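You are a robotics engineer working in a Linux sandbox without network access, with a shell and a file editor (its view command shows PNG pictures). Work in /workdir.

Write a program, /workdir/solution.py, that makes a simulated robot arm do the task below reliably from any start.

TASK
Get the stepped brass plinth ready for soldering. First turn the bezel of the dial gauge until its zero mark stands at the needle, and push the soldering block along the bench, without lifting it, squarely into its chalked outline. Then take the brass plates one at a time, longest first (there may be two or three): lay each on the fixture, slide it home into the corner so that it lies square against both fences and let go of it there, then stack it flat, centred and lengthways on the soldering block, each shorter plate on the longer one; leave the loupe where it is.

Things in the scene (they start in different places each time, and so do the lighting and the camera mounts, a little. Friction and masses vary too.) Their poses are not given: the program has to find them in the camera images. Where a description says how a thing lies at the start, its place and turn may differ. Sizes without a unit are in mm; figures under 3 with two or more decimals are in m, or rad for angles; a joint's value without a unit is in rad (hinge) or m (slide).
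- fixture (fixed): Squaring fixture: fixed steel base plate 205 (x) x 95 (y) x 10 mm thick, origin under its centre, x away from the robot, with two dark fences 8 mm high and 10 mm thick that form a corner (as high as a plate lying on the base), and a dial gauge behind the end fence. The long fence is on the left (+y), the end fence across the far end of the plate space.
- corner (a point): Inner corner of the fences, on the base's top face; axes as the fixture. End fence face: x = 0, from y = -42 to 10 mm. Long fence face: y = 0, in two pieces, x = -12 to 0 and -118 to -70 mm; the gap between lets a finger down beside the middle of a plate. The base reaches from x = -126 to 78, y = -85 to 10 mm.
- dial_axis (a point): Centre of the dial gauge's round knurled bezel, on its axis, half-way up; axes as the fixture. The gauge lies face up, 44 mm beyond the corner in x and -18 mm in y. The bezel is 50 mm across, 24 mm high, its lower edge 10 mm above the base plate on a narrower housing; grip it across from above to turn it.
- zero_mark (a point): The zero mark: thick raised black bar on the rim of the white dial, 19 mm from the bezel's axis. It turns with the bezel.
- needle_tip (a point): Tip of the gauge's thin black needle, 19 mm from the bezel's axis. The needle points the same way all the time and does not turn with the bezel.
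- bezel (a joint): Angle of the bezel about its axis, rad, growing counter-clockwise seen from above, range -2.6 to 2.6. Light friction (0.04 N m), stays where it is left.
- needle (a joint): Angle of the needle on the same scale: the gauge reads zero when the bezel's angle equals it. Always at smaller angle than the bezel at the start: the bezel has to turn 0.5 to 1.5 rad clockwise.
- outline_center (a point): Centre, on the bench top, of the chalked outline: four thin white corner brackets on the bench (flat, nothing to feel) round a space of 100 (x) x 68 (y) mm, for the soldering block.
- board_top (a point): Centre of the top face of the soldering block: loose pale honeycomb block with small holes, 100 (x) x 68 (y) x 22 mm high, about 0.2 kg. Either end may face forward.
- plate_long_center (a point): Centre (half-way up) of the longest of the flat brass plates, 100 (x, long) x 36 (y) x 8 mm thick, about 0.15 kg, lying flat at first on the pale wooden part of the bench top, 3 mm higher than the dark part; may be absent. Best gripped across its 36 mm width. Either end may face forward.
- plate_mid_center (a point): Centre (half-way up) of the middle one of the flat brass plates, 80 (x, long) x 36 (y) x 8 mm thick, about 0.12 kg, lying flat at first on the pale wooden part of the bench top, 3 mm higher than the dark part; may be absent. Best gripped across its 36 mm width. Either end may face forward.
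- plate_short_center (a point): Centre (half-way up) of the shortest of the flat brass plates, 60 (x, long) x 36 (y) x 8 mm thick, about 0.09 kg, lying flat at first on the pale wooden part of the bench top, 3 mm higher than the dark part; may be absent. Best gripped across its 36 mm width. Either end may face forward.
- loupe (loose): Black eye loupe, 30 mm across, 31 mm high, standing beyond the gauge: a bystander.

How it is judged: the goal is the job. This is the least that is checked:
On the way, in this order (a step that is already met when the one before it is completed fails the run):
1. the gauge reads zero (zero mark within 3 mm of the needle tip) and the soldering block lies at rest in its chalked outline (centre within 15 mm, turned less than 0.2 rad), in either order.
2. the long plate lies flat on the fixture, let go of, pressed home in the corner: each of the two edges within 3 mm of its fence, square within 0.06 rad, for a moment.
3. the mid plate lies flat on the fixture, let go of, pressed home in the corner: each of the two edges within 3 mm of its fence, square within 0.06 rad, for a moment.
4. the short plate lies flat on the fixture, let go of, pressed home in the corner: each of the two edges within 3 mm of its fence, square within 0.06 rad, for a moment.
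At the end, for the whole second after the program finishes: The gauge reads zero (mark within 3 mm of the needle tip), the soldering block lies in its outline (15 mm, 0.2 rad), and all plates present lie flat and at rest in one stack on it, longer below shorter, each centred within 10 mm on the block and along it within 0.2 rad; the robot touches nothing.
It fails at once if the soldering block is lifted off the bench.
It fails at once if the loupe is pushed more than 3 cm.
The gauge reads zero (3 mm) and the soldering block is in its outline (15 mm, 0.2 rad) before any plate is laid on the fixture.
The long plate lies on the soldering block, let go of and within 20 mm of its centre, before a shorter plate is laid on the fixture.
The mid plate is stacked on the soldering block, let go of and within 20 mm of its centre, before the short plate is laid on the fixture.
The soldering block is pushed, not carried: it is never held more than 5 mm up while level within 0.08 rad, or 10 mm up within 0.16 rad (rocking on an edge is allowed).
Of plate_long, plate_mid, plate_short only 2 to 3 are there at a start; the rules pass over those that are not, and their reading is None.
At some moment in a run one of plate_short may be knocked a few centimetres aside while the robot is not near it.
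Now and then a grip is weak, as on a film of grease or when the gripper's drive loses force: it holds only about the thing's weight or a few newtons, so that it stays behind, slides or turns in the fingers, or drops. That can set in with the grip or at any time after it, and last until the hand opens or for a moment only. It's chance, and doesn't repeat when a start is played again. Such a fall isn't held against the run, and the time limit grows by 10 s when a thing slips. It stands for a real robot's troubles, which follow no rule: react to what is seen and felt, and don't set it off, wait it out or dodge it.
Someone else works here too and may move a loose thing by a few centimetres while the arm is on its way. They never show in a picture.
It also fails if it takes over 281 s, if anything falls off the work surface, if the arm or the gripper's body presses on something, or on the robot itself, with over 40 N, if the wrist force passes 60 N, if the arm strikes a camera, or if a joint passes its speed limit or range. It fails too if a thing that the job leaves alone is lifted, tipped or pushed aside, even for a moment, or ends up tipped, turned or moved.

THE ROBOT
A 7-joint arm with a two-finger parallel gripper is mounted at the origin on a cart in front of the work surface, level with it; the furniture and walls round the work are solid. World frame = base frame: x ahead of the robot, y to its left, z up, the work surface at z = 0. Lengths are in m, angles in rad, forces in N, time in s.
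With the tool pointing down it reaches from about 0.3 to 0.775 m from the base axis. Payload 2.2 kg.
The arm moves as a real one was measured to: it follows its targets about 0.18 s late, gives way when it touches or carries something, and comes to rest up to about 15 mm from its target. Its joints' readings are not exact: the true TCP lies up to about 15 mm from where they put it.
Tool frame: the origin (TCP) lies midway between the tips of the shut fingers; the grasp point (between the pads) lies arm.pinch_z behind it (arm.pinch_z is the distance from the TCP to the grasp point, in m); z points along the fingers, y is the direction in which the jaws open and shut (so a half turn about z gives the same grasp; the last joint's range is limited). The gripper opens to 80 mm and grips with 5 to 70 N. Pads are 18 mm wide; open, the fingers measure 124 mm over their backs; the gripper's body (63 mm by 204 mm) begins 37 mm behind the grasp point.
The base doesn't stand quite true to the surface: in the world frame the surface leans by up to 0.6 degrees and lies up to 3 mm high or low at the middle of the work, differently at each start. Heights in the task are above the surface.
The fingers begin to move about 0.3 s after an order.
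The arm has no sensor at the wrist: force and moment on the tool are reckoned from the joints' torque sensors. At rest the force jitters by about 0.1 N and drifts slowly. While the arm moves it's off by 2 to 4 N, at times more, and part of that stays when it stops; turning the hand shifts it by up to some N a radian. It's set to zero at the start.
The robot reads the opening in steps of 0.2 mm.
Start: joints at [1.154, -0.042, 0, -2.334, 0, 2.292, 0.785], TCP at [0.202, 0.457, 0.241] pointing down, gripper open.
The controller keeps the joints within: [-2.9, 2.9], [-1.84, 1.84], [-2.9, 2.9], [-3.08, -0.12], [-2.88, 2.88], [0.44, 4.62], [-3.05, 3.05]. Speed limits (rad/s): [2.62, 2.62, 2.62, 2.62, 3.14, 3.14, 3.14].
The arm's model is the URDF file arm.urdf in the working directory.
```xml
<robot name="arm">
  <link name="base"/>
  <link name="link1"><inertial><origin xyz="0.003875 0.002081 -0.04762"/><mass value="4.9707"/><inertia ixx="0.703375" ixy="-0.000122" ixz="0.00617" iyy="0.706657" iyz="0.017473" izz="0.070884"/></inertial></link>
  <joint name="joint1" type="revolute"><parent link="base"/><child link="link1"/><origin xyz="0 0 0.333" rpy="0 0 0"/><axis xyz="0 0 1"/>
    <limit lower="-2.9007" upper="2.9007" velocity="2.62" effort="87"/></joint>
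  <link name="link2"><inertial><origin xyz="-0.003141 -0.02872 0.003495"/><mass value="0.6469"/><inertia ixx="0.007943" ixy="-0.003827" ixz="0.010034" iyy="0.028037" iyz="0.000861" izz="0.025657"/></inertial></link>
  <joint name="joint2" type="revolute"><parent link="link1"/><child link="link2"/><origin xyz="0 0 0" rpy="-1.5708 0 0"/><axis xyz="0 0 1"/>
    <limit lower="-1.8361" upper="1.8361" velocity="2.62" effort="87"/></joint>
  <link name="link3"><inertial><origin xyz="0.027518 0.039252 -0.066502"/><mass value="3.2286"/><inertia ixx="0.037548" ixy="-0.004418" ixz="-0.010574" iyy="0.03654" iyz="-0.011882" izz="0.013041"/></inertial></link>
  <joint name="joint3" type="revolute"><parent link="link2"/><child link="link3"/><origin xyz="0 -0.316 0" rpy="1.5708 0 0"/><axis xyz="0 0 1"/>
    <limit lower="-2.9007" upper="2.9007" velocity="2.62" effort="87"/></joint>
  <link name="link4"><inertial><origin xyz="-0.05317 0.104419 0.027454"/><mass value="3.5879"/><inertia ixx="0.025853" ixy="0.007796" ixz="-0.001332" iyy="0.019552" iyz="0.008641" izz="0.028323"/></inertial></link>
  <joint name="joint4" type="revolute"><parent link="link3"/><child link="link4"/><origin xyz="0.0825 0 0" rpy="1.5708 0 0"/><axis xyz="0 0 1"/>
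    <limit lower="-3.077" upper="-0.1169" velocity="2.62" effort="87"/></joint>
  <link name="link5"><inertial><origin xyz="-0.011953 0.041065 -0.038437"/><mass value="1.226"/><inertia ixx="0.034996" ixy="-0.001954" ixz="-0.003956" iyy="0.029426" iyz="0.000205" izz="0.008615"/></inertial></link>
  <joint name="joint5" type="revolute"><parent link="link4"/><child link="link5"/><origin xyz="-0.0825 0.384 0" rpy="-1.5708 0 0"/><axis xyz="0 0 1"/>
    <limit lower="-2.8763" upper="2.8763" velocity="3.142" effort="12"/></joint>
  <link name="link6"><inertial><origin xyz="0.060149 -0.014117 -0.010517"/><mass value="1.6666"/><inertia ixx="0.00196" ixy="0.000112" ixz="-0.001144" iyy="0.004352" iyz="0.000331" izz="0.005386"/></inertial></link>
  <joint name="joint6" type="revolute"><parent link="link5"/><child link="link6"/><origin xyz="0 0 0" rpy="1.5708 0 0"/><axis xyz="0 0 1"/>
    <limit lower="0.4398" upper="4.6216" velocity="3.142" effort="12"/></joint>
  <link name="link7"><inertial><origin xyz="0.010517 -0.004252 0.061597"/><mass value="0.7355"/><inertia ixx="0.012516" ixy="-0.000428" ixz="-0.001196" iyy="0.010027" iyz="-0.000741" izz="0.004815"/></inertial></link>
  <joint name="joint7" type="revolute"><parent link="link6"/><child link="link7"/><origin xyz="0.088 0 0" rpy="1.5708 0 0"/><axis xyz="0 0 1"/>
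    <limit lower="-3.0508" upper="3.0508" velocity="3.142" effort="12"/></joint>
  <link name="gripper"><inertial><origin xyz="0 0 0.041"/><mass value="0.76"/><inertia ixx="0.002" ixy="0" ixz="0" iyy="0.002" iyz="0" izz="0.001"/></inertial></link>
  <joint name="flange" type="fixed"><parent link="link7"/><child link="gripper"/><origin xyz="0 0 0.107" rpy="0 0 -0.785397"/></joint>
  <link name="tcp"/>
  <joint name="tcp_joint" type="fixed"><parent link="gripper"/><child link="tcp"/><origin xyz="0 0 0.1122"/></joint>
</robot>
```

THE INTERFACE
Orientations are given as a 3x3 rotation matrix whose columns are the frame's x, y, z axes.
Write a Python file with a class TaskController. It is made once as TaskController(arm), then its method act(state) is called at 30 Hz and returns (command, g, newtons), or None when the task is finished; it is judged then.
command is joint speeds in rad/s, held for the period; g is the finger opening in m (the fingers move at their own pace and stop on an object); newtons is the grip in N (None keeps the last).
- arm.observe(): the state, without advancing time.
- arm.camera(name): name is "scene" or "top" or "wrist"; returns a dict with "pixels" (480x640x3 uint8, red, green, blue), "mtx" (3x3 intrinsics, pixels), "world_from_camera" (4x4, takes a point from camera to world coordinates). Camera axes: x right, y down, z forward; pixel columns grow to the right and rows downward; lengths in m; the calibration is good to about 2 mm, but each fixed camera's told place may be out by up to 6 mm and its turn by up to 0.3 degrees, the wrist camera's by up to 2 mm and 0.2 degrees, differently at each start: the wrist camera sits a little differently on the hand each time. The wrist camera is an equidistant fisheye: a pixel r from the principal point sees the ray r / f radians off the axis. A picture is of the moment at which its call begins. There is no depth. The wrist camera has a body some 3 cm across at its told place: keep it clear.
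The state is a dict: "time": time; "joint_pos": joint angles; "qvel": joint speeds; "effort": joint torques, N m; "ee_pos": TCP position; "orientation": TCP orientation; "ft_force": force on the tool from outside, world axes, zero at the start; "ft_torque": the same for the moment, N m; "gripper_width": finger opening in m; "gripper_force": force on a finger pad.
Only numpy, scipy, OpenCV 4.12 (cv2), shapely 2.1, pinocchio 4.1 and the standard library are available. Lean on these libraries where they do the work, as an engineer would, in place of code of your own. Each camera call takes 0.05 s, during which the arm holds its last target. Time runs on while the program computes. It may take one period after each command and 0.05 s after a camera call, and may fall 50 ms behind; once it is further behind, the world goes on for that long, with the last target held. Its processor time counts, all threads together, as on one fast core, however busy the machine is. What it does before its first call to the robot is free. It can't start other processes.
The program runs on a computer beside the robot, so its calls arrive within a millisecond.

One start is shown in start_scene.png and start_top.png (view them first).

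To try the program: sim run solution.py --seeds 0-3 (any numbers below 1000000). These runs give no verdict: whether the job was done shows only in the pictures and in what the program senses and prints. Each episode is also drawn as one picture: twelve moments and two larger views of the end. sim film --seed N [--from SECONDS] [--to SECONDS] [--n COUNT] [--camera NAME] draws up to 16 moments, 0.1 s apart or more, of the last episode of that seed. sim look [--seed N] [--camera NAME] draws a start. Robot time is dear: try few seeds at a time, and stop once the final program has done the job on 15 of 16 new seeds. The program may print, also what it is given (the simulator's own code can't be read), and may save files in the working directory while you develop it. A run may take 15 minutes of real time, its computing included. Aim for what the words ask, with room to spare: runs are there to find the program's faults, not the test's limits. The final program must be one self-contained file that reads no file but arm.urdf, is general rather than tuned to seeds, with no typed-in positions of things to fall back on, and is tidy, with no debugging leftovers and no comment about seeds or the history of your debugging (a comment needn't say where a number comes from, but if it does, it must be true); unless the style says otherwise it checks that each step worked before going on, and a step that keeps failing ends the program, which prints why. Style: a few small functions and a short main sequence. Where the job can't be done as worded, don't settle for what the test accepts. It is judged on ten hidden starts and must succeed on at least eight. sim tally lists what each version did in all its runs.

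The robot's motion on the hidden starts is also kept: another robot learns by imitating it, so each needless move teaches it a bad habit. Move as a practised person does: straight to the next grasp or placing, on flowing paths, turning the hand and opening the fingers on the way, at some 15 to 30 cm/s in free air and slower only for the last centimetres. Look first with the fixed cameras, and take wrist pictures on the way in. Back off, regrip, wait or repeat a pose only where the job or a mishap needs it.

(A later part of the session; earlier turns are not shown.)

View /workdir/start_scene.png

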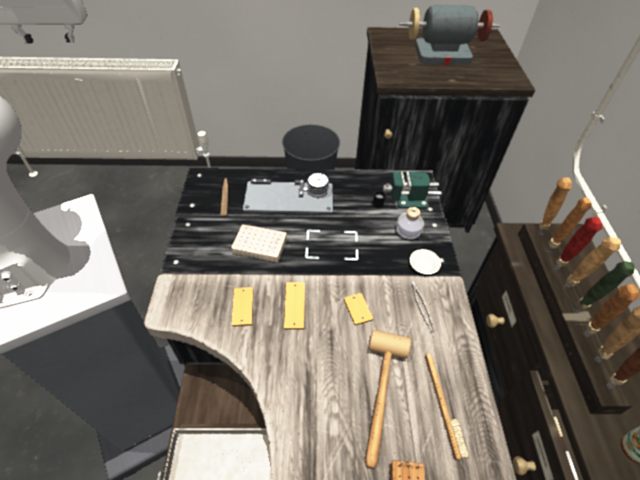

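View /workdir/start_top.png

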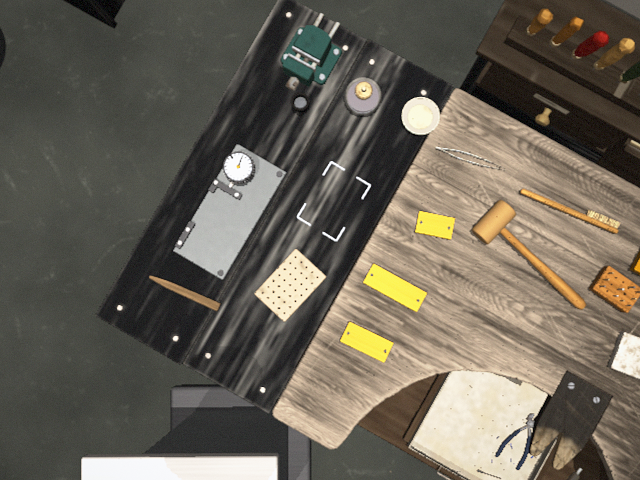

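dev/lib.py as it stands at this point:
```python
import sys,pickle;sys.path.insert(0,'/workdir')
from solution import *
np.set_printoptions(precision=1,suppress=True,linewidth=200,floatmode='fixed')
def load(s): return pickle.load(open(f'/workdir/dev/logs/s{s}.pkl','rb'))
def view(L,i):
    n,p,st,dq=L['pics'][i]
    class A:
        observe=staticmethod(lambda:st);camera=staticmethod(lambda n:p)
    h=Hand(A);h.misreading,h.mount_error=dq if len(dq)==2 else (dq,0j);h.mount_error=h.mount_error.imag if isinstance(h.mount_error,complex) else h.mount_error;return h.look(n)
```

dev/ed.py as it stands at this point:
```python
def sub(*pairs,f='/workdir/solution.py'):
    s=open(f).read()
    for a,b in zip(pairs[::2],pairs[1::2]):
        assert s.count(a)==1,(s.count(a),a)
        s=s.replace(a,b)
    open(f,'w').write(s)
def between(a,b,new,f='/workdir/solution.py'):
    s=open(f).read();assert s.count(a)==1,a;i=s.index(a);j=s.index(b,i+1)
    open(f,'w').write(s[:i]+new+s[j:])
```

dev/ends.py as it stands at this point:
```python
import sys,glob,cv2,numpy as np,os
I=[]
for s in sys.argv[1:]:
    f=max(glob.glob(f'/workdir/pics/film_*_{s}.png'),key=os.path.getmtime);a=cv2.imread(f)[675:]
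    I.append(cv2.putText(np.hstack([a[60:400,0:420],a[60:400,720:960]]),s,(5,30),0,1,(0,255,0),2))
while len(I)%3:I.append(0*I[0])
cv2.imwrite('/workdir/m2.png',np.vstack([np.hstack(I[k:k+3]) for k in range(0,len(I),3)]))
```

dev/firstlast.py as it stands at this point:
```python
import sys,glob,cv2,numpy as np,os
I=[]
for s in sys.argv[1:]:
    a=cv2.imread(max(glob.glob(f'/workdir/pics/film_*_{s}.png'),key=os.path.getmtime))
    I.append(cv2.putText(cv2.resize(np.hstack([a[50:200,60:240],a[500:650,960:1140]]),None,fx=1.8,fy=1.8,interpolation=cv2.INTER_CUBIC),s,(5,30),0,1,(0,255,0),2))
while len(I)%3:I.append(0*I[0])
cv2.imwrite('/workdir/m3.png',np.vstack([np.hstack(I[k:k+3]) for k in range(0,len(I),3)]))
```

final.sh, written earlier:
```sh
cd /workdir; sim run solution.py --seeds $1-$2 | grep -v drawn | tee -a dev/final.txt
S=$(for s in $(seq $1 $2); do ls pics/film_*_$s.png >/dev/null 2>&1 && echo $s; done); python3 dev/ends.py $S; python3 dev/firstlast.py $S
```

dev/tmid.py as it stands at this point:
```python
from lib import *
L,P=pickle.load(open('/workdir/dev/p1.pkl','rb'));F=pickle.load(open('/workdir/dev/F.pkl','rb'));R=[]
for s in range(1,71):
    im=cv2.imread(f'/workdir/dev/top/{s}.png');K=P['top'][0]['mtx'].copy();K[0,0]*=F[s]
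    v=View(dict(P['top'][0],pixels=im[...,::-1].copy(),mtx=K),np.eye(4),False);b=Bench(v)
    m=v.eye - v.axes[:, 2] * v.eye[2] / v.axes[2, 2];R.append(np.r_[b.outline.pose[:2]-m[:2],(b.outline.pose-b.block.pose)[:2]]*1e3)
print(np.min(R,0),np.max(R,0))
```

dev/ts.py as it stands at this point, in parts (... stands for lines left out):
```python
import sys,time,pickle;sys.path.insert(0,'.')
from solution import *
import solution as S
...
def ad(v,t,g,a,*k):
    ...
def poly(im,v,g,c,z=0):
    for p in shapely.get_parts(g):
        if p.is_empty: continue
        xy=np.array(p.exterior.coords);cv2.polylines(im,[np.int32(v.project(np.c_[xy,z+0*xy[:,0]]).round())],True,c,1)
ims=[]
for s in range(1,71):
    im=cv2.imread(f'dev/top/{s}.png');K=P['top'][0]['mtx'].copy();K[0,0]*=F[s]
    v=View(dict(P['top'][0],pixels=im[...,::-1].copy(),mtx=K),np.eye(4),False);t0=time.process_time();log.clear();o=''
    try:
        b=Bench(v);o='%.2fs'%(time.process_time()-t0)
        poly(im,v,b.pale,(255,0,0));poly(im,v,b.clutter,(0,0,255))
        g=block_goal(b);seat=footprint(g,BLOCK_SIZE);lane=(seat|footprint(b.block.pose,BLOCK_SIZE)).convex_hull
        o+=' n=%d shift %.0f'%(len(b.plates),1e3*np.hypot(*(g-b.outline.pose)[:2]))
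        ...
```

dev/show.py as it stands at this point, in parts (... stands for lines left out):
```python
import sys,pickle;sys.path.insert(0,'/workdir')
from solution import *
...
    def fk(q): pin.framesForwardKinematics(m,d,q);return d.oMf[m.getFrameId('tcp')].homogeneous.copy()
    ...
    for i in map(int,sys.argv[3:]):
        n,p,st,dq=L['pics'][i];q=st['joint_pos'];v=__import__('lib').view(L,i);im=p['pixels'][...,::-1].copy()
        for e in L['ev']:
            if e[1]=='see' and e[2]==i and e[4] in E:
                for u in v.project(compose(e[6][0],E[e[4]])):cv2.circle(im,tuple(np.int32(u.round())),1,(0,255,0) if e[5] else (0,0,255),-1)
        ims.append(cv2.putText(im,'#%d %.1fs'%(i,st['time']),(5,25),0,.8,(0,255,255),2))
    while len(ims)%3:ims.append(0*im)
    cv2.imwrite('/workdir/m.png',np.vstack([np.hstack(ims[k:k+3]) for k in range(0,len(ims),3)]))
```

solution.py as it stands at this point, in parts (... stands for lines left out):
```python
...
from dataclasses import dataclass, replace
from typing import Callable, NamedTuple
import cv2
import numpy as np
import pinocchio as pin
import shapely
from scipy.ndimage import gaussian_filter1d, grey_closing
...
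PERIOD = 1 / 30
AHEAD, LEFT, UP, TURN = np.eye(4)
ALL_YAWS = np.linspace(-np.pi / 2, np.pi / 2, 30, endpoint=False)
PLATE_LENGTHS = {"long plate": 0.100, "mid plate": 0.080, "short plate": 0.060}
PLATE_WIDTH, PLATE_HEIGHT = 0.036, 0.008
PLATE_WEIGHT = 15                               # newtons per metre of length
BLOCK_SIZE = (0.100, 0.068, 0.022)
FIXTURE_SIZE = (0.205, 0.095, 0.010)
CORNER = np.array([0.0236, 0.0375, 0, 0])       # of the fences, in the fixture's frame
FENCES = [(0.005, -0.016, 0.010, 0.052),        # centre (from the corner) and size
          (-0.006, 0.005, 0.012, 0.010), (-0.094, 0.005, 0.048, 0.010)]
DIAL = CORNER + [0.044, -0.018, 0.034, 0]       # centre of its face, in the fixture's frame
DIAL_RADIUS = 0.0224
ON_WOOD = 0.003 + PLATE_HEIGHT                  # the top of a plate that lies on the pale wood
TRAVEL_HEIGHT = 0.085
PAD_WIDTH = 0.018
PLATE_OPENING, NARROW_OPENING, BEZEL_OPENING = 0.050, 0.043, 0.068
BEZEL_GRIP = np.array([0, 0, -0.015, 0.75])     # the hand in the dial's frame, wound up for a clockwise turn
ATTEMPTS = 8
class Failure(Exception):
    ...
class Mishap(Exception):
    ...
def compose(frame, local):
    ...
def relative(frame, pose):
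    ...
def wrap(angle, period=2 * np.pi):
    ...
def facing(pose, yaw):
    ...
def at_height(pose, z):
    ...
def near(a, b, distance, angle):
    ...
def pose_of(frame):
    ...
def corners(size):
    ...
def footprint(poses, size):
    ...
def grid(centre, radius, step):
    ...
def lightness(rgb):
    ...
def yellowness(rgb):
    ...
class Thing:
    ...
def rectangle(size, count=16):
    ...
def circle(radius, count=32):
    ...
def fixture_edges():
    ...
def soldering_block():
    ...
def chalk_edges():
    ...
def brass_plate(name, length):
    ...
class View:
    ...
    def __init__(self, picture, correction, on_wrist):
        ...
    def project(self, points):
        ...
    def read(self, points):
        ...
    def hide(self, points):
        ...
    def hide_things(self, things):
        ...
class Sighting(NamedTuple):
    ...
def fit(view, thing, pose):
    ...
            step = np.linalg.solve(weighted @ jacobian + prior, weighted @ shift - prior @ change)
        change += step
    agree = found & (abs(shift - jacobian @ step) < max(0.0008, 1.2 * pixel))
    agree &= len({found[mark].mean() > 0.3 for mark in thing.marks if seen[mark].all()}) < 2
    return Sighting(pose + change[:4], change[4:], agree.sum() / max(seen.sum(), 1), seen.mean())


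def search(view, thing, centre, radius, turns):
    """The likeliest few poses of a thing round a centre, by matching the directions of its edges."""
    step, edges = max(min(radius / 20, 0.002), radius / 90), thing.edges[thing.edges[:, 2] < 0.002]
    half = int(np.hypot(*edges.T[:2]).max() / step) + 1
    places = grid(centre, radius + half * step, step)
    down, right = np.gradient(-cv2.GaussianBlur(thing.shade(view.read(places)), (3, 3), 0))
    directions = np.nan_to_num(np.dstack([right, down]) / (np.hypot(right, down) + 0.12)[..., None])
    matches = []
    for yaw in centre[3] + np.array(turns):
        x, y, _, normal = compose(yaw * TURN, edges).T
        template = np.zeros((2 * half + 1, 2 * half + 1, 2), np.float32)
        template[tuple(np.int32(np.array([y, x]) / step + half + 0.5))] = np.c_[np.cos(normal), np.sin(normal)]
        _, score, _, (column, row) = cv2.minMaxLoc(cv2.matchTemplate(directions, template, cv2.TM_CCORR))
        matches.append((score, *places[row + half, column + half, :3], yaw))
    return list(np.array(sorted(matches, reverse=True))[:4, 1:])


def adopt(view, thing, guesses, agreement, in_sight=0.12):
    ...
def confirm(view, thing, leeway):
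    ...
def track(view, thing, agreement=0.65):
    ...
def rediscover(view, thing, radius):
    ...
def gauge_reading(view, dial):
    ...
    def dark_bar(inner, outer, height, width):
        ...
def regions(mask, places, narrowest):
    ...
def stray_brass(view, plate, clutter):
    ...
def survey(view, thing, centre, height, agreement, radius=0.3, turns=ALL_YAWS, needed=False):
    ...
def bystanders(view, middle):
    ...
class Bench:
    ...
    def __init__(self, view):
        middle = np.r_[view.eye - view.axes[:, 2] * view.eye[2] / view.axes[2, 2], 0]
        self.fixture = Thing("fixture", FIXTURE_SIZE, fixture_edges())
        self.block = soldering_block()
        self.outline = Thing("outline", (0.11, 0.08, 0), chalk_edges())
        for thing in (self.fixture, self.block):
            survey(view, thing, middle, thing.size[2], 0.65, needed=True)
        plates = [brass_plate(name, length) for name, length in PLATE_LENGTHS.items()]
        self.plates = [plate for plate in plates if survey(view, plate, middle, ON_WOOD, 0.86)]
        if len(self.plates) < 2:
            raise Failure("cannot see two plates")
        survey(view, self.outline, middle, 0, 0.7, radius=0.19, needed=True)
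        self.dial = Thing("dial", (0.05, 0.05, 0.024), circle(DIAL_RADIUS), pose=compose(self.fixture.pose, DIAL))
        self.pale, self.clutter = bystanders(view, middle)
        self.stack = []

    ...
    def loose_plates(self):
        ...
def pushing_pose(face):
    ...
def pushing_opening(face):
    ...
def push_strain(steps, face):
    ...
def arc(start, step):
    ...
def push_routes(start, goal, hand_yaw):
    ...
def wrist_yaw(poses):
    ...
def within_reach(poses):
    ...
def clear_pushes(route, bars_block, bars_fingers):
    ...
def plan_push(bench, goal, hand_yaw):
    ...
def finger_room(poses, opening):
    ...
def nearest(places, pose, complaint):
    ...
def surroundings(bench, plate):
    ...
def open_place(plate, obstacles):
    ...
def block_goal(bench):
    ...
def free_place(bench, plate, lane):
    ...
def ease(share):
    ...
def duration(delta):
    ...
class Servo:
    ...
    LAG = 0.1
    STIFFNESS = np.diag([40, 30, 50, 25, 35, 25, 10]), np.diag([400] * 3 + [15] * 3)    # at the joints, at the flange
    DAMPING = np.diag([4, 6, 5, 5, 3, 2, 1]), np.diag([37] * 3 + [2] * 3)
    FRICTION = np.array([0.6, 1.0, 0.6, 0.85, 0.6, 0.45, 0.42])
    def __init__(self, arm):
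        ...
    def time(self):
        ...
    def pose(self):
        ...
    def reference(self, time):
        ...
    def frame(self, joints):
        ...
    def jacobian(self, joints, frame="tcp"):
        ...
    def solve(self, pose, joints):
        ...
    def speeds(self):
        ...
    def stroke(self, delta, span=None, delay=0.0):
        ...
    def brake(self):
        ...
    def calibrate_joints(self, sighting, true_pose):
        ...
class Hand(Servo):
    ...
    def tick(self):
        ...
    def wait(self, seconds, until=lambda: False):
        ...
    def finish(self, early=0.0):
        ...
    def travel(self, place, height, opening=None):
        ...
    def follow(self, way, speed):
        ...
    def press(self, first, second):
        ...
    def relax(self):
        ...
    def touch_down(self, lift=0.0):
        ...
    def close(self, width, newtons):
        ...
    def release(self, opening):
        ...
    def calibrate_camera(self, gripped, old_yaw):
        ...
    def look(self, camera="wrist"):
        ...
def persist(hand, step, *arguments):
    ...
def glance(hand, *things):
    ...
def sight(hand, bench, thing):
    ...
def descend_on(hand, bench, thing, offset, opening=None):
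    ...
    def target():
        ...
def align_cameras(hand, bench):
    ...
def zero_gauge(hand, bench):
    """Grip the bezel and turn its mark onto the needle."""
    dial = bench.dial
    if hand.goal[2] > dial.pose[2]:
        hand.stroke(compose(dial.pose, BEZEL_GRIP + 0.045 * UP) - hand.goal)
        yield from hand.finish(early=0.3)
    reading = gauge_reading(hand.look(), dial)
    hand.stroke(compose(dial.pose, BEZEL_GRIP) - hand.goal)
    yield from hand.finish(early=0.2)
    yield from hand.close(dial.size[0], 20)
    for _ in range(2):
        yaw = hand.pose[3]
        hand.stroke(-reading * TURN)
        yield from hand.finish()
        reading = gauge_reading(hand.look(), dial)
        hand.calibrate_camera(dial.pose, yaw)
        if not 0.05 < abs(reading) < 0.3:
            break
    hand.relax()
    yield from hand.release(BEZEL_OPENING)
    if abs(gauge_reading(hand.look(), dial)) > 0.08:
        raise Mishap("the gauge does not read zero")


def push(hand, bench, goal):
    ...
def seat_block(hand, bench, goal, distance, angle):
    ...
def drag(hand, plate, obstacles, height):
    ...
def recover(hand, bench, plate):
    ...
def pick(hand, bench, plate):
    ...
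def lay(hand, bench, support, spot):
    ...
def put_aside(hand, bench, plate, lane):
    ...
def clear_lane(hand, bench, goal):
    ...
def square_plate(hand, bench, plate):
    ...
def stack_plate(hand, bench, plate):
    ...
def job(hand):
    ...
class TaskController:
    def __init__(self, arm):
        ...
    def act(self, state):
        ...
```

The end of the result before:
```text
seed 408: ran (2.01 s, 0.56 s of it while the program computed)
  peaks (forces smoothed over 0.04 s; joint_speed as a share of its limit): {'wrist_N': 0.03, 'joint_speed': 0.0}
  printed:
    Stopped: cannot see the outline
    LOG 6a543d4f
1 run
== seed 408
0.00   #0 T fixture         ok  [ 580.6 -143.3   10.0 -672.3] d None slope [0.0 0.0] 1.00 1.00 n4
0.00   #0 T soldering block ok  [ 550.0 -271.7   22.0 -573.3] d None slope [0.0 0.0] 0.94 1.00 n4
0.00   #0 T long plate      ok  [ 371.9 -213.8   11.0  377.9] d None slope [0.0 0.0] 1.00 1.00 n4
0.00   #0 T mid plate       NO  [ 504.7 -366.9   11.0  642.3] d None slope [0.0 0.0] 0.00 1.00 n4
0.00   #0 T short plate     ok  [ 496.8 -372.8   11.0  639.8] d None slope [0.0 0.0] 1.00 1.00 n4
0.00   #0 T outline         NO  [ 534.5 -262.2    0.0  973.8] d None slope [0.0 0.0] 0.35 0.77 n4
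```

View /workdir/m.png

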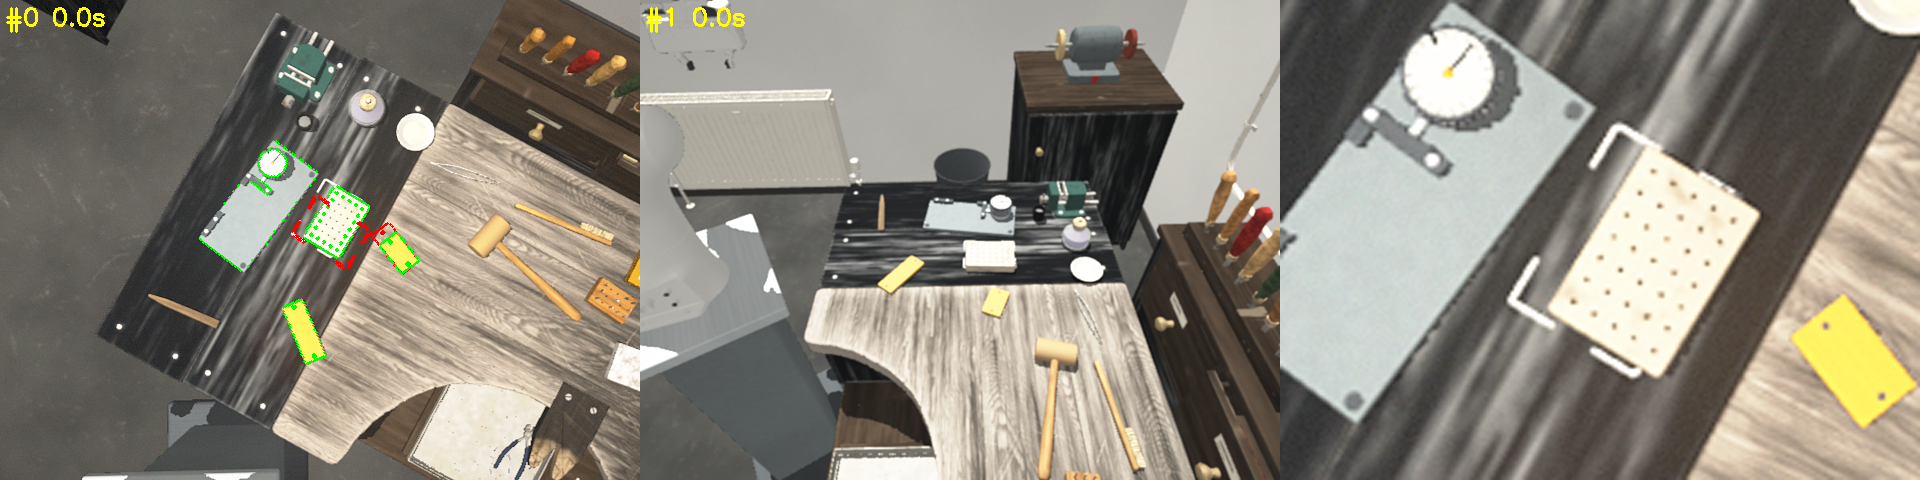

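```bash
cd /workdir; cat > dev/to.py <<'E'
from lib import *
import solution as S,inspect,copy,time
from multiprocessing import Pool
exec(inspect.getsource(search).replace('def search','def search_all').replace('[:4, 1:]','[:, 1:]'))
L,P=pickle.load(open('/workdir/dev/p1.pkl','rb'));F=pickle.load(open('/workdir/dev/F.pkl','rb'))
def one(s):
    rng=np.random.default_rng(s);out=[]
    if s>100:
        v0=view(load(s),0);E=load(s)['ev'];v0.hide_things([Thing('',FIXTURE_SIZE,None,pose=E[0][6][0]),Thing('',BLOCK_SIZE,None,pose=E[1][6][0])])
        o=Thing('o',(.11,.08,0),chalk_edges());adopt(v0,o,search(v0,o,E[1][6][0]*(1-UP),.03,[0]),0);truth=o.pose
    else:
        im=cv2.imread(f'/workdir/dev/top/{s}.png');K=P['top'][0]['mtx'].copy();K[0,0]*=F[s]
        v0=View(dict(P['top'][0],pixels=im[...,::-1].copy(),mtx=K),np.eye(4),False);px=v0.pixels.copy();b=Bench(v0);truth=b.outline.pose
        v0.pixels=px;v0.hide_things([b.fixture,b.block,*b.plates])
        if footprint(b.block.pose,BLOCK_SIZE).intersects(footprint(truth,(.11,.08))):return []
    m=np.r_[v0.eye - v0.axes[:, 2] * v0.eye[2] / v0.axes[2, 2], 0]
    for k in range(1 if s>100 else 5):
        v=copy.deepcopy(v0);a=rng.uniform(0,6.3)
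        if s<100:v.hide_things([Thing('',BLOCK_SIZE,None,pose=truth+np.r_[rng.uniform(.015,.05)*np.array([np.cos(a),np.sin(a)]),.022,rng.normal()*.5])])
        o=Thing('o',(.11,.08,0),chalk_edges());r=[]
        for rad,turns in ((.19,ALL_YAWS),(.19,np.linspace(-np.pi/2,np.pi/2,60,endpoint=False)),(.14,ALL_YAWS),(.14,np.linspace(-np.pi/2,np.pi/2,60,endpoint=False))):
            t0=time.process_time();G=search_all(v,o,m,rad,turns);t0=time.process_time()-t0
            for n in (4,30):
                q=adopt(v,o,G[:n],.7);r.append(1 if q is None else 0 if near(q.pose,truth,.003,.04) else 1000)
            if s>100:print(s,rad,len(turns),r[-2:],'%.2fs'%t0)
        out.append(r)
    return out
if __name__=='__main__':
    r=sum(Pool(4).map(one,[s for s in range(1,71) if s!=3]+[408]),[]);print(len(r),np.sum(r,0))
E
OMP_NUM_THREADS=1 python3 dev/to.py
```

```text
408 0.19 30 [1, 0] 0.09s
408 0.19 60 [0, 0] 0.17s
408 0.14 30 [0, 0] 0.07s
408 0.14 60 [0, 0] 0.13s
191 [1 0 0 0 0 0 0 0]
```

```bash
cd /workdir/dev; python3 - <<'E'
from ed import *
sub('survey(view, self.outline, middle, 0, 0.7, radius=0.19, needed=True)','survey(view, self.outline, middle, 0, 0.7, 0.19, np.r_[ALL_YAWS, ALL_YAWS + np.pi / 60], needed=True)')
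E
cd ..; python3 -c "
import pickle;F=pickle.load(open('dev/F.pkl','rb'));print(min(F.values()),max(F.values()))"; time sim look --seed 600 --camera top
```

```text
0.968 1.004
picture: /workdir/pics/look_72.png

real	0m1.480s
user	0m0.021s
sys	0m0.004s
```

```bash
cd /workdir; for s in $(seq 600 759); do f=$(sim look --seed $s --camera top | awk '{print $2}'); cp $f dev/top/$s.png; done
cat > dev/ts2.py <<'E'
from lib import *
from multiprocessing import Pool
L,P=pickle.load(open('/workdir/dev/p1.pkl','rb'))
def one(s):
    im=cv2.imread(f'/workdir/dev/top/{s}.png')
    def V(f):
        K=P['top'][0]['mtx'].copy();K[0,0]*=f;return View(dict(P['top'][0],pixels=im[...,::-1].copy(),mtx=K),np.eye(4),False)
    v=V(.986);m=np.r_[v.eye - v.axes[:, 2] * v.eye[2] / v.axes[2, 2], 0];T=Thing('f',FIXTURE_SIZE,fixture_edges());adopt(v,T,search(v,T,m+.01*UP,.3,ALL_YAWS),0)
    fs=np.arange(.96,1.015,.004);a=np.array([fit(V(f),T,T.pose).agreement for f in fs]);v=V(fs[a>a.max()-.02].mean());n=0;aside=0
    try:
        b=Bench(v);pl=grid(m+.011*UP,.3,.002);c=np.nan_to_num(v.read(pl))
        left=regions((yellowness(c)>1.7)&(c[...,1]>.72*c[...,0]),pl,13).area
        g=block_goal(b);seat=footprint(g,BLOCK_SIZE);lane=(seat|footprint(b.block.pose,BLOCK_SIZE)).convex_hull
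        for p in b.plates:
            if lane.distance(footprint(p.pose,p.size))<.003 or seat.intersects(finger_room(p.pose,.05)):p.pose=free_place(b,p,lane);aside+=1
        y=-.7
        while not near(b.block.pose,g,.006,.08) and n<8:
            f,path=plan_push(b,g,y);y=wrist_yaw(compose(path,pushing_pose(f))[-1]);b.block.pose=path[-1];n+=1
        sh=1e3*np.hypot(*(g-b.outline.pose)[:2])
        return s,('brass left ' if left else '')+('shift %.0f '%sh if sh>.5 else '')+('pushes %d'%n if n>2 else ''),aside
    except Failure as e:return s,'FAIL '+str(e),0
if __name__=='__main__':
    R=Pool(4).map(one,range(600,760));print(len(R),'with plate aside',sum(r[2]>0 for r in R));B=[r for r in R if r[1]]
    for r in B:print(*r[:2])
    I=[cv2.putText(cv2.imread(f'/workdir/dev/top/{r[0]}.png')[20:440,110:510].copy(),str(r[0]),(5,25),0,.8,(0,255,0),2) for r in B]
    while len(I)%5:I.append(0*I[0])
    cv2.imwrite('/workdir/m.png',np.vstack([np.hstack(I[k:k+5]) for k in range(0,len(I),5)]))
E
OMP_NUM_THREADS=1 python3 dev/ts2.py
```

View /workdir/m.png

```text
160 with plate aside 34
Traceback (most recent call last):
  File "/workdir/dev/ts2.py", line 27, in <module>
    cv2.imwrite('/workdir/m.png',np.vstack([np.hstack(I[k:k+5]) for k in range(0,len(I),5)]))
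                                 ~~~~~~~~~^^^^^^^^^^^^^^^^^^^^^^^^^^^^^^^^^^^^^^^^^^^^^^^^^^
ValueError: need at least one array to concatenate
```

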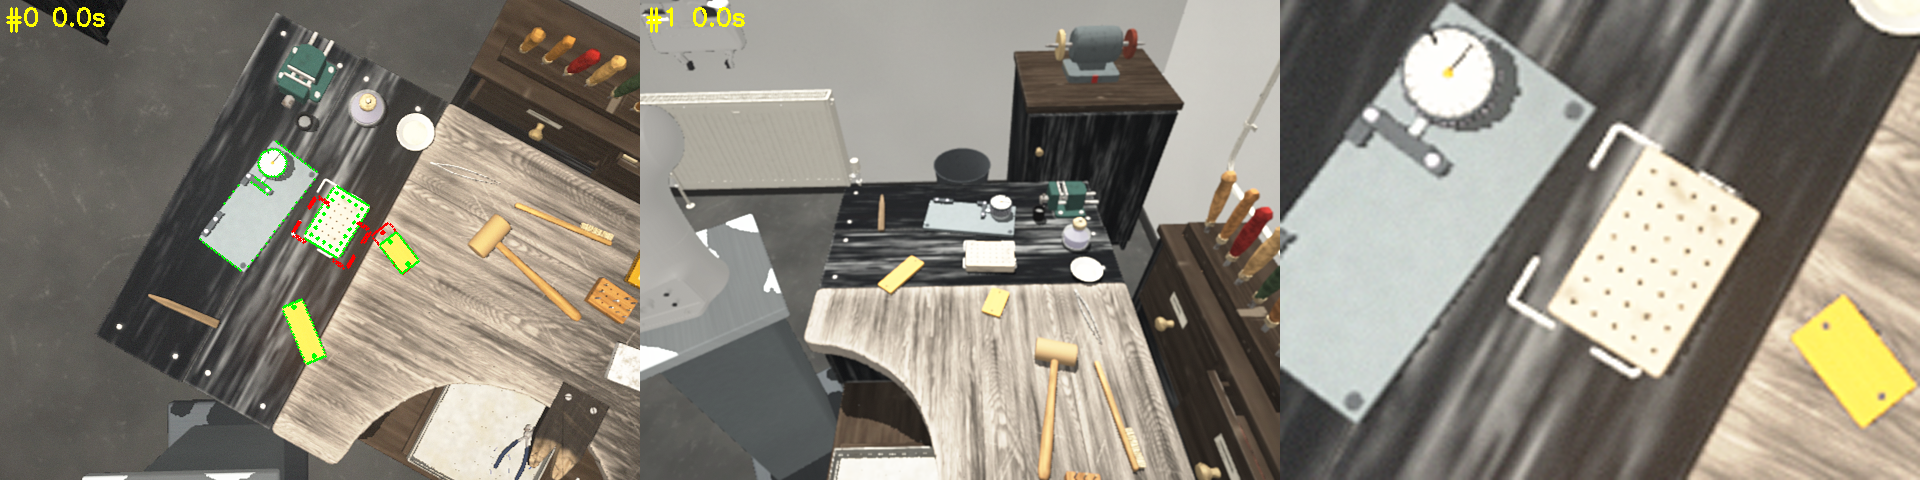

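```bash
cd /workdir/dev; python3 - <<'E'
from ed import *
sub('        yield from hand.finish(early=0.3)\n','        yield from hand.finish(early=0.15)\n')
E
cd ..; awk 'length>120' solution.py; md5sum solution.py; mv dev/final.txt dev/final_prev.txt; sim run solution.py --seeds 408 | grep -v drawn; sh dev/final.sh 801 805; python3 dev/ends.py 408 801 802 803 804 805; python3 dev/firstlast.py 408 801 802 803 804 805
```

View /workdir/m2.png

View /workdir/m3.png

```text
49f76e7a186f4b080a4701fd3fc7c097  solution.py
seed 408: ran (39.4 s, 0.82 s of it while the program computed)
  peaks (forces smoothed over 0.04 s; joint_speed as a share of its limit): {'wrist_N': 11.76, 'joint_speed': 0.65}; upsets: ['solder_board was moved 26 mm at 3.2 s']
1 run
seed 801: ran (42.71 s, 1.06 s of it while the program computed)
  peaks (forces smoothed over 0.04 s; joint_speed as a share of its limit): {'wrist_N': 12.44, 'joint_speed': 0.59}; upsets: ['plate_short knocked at 22.5 s']
  printed:
    26.2 s: the short plate is not where it was
    34.3 s: the short plate slipped out of the fingers
seed 802: ran (44.01 s, 0.76 s of it while the program computed)
  peaks (forces smoothed over 0.04 s; joint_speed as a share of its limit): {'wrist_N': 12.33, 'joint_speed': 0.46}
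seed 803: ran (38.08 s, 0.9 s of it while the program computed)
  peaks (forces smoothed over 0.04 s; joint_speed as a share of its limit): {'wrist_N': 12.66, 'joint_speed': 0.65}; upsets: ['solder_board was moved 28 mm at 5.0 s', 'plate_short knocked at 12.7 s']
seed 804: ran (37.84 s, 0.82 s of it while the program computed)
  peaks (forces smoothed over 0.04 s; joint_speed as a share of its limit): {'wrist_N': 13.65, 'joint_speed': 0.64}; upsets: ['solder_board was moved 20 mm at 2.9 s']
seed 805: ran (59.77 s, 0.93 s of it while the program computed)
  peaks (forces smoothed over 0.04 s; joint_speed as a share of its limit): {'wrist_N': 12.78, 'joint_speed': 0.68}; upsets: ['plate_short knocked at 44.0 s']
  printed:
    19.1 s: the long plate slipped out of the fingers
    26.0 s: the long plate slipped out of the fingers
    47.6 s: the short plate is not where it was
5 run
```

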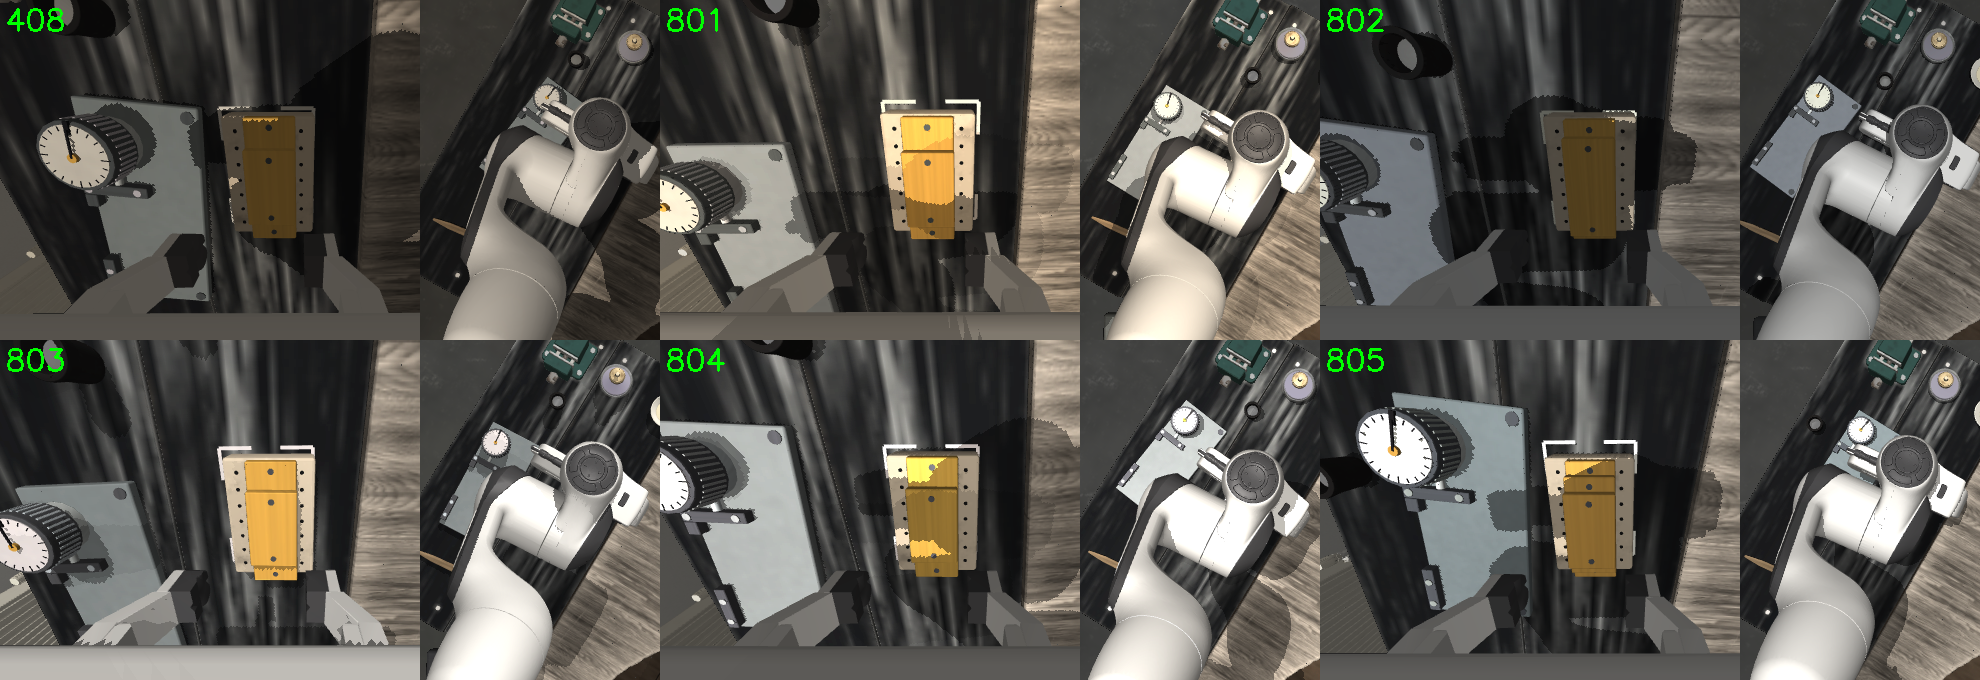

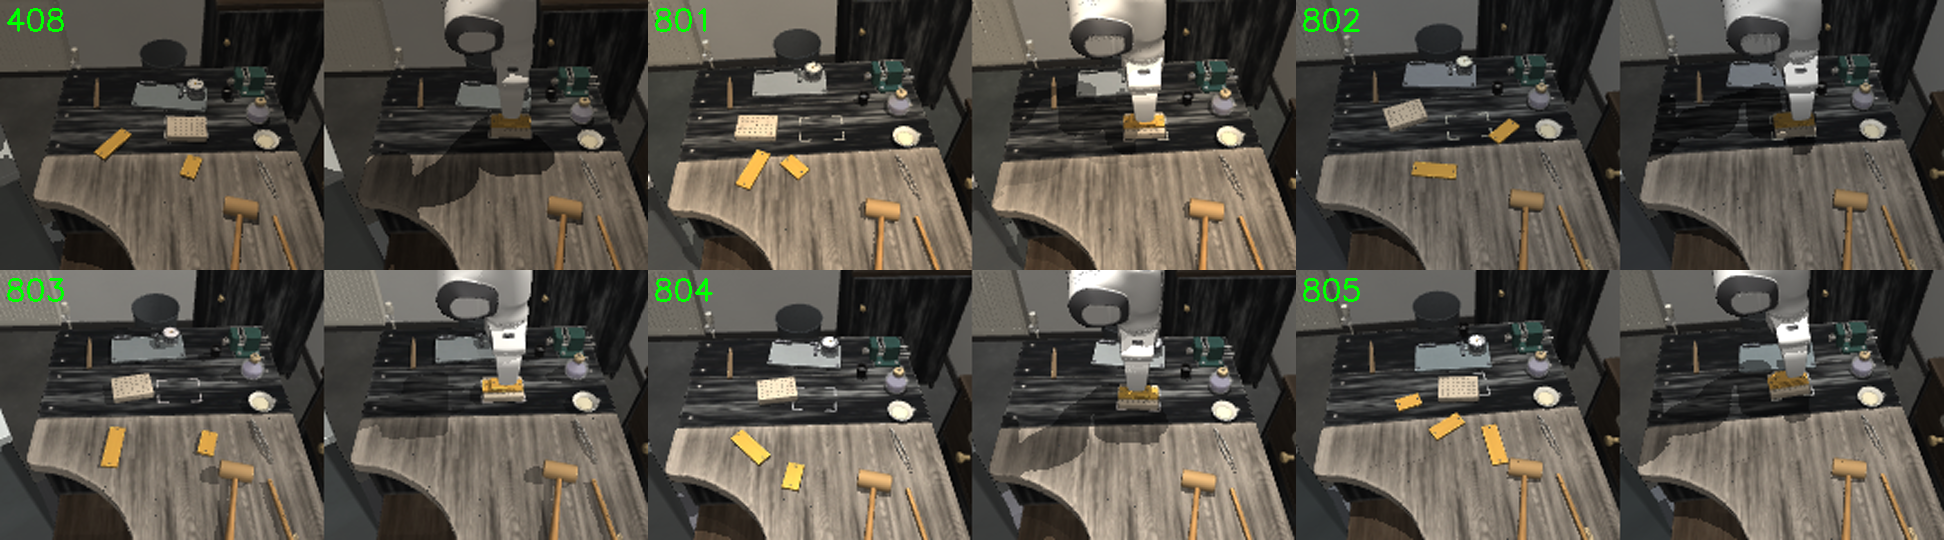

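```bash
cd /workdir; a=$(sim film --seed 805 --n 4 --camera top | awk '{print $2}'); b=$(sim film --seed 805 --from 17.6 --to 29 --n 16 --camera wrist | awk '{print $2}'); python3 -c "
import cv2,numpy as np
a,b=cv2.imread('$a'),cv2.imread('$b');print(a.shape,b.shape);cv2.imwrite('m.png',np.vstack([cv2.resize(a,(b.shape[1],a.shape[0]*b.shape[1]//a.shape[1])),b]))"; sh dev/final.sh 806 811
```

View /workdir/m.png

View /workdir/m2.png

View /workdir/m3.png

```text
(900, 1200, 3) (900, 1200, 3)
seed 806: ran (43.62 s, 0.83 s of it while the program computed)
  peaks (forces smoothed over 0.04 s; joint_speed as a share of its limit): {'wrist_N': 12.77, 'joint_speed': 0.62}
seed 807: ran (42.72 s, 2.7 s of it while the program computed)
  peaks (forces smoothed over 0.04 s; joint_speed as a share of its limit): {'wrist_N': 38.33, 'joint_speed': 0.66}; upsets: ['solder_board was moved 32 mm at 3.3 s']
  printed:
    19.2 s: the soldering block is not where it was
    22.8 s: lost sight of the soldering block
    23.4 s: the soldering block is not where it was
    27.0 s: lost sight of the soldering block
    30.6 s: the soldering block is not where it was
    37.2 s: lost sight of the soldering block
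    37.8 s: the soldering block is not where it was
    41.4 s: lost sight of the soldering block
    Stopped: gave up after 8 attempts: lost sight of the soldering block
seed 808: ran (39.23 s, 0.72 s of it while the program computed)
  peaks (forces smoothed over 0.04 s; joint_speed as a share of its limit): {'wrist_N': 11.99, 'joint_speed': 0.46}; upsets: ['solder_board was moved 28 mm at 2.7 s']
seed 809: ran (39.23 s, 0.74 s of it while the program computed)
  peaks (forces smoothed over 0.04 s; joint_speed as a share of its limit): {'wrist_N': 14.07, 'joint_speed': 0.5}
seed 810: ran (54.62 s, 0.85 s of it while the program computed)
  peaks (forces smoothed over 0.04 s; joint_speed as a share of its limit): {'wrist_N': 14.01, 'joint_speed': 0.66}
  printed:
    34.0 s: the mid plate slipped out of the fingers
seed 811: ran (38.38 s, 0.8 s of it while the program computed)
  peaks (forces smoothed over 0.04 s; joint_speed as a share of its limit): {'wrist_N': 11.62, 'joint_speed': 0.58}; upsets: ['plate_short knocked at 22.0 s']
6 run
```

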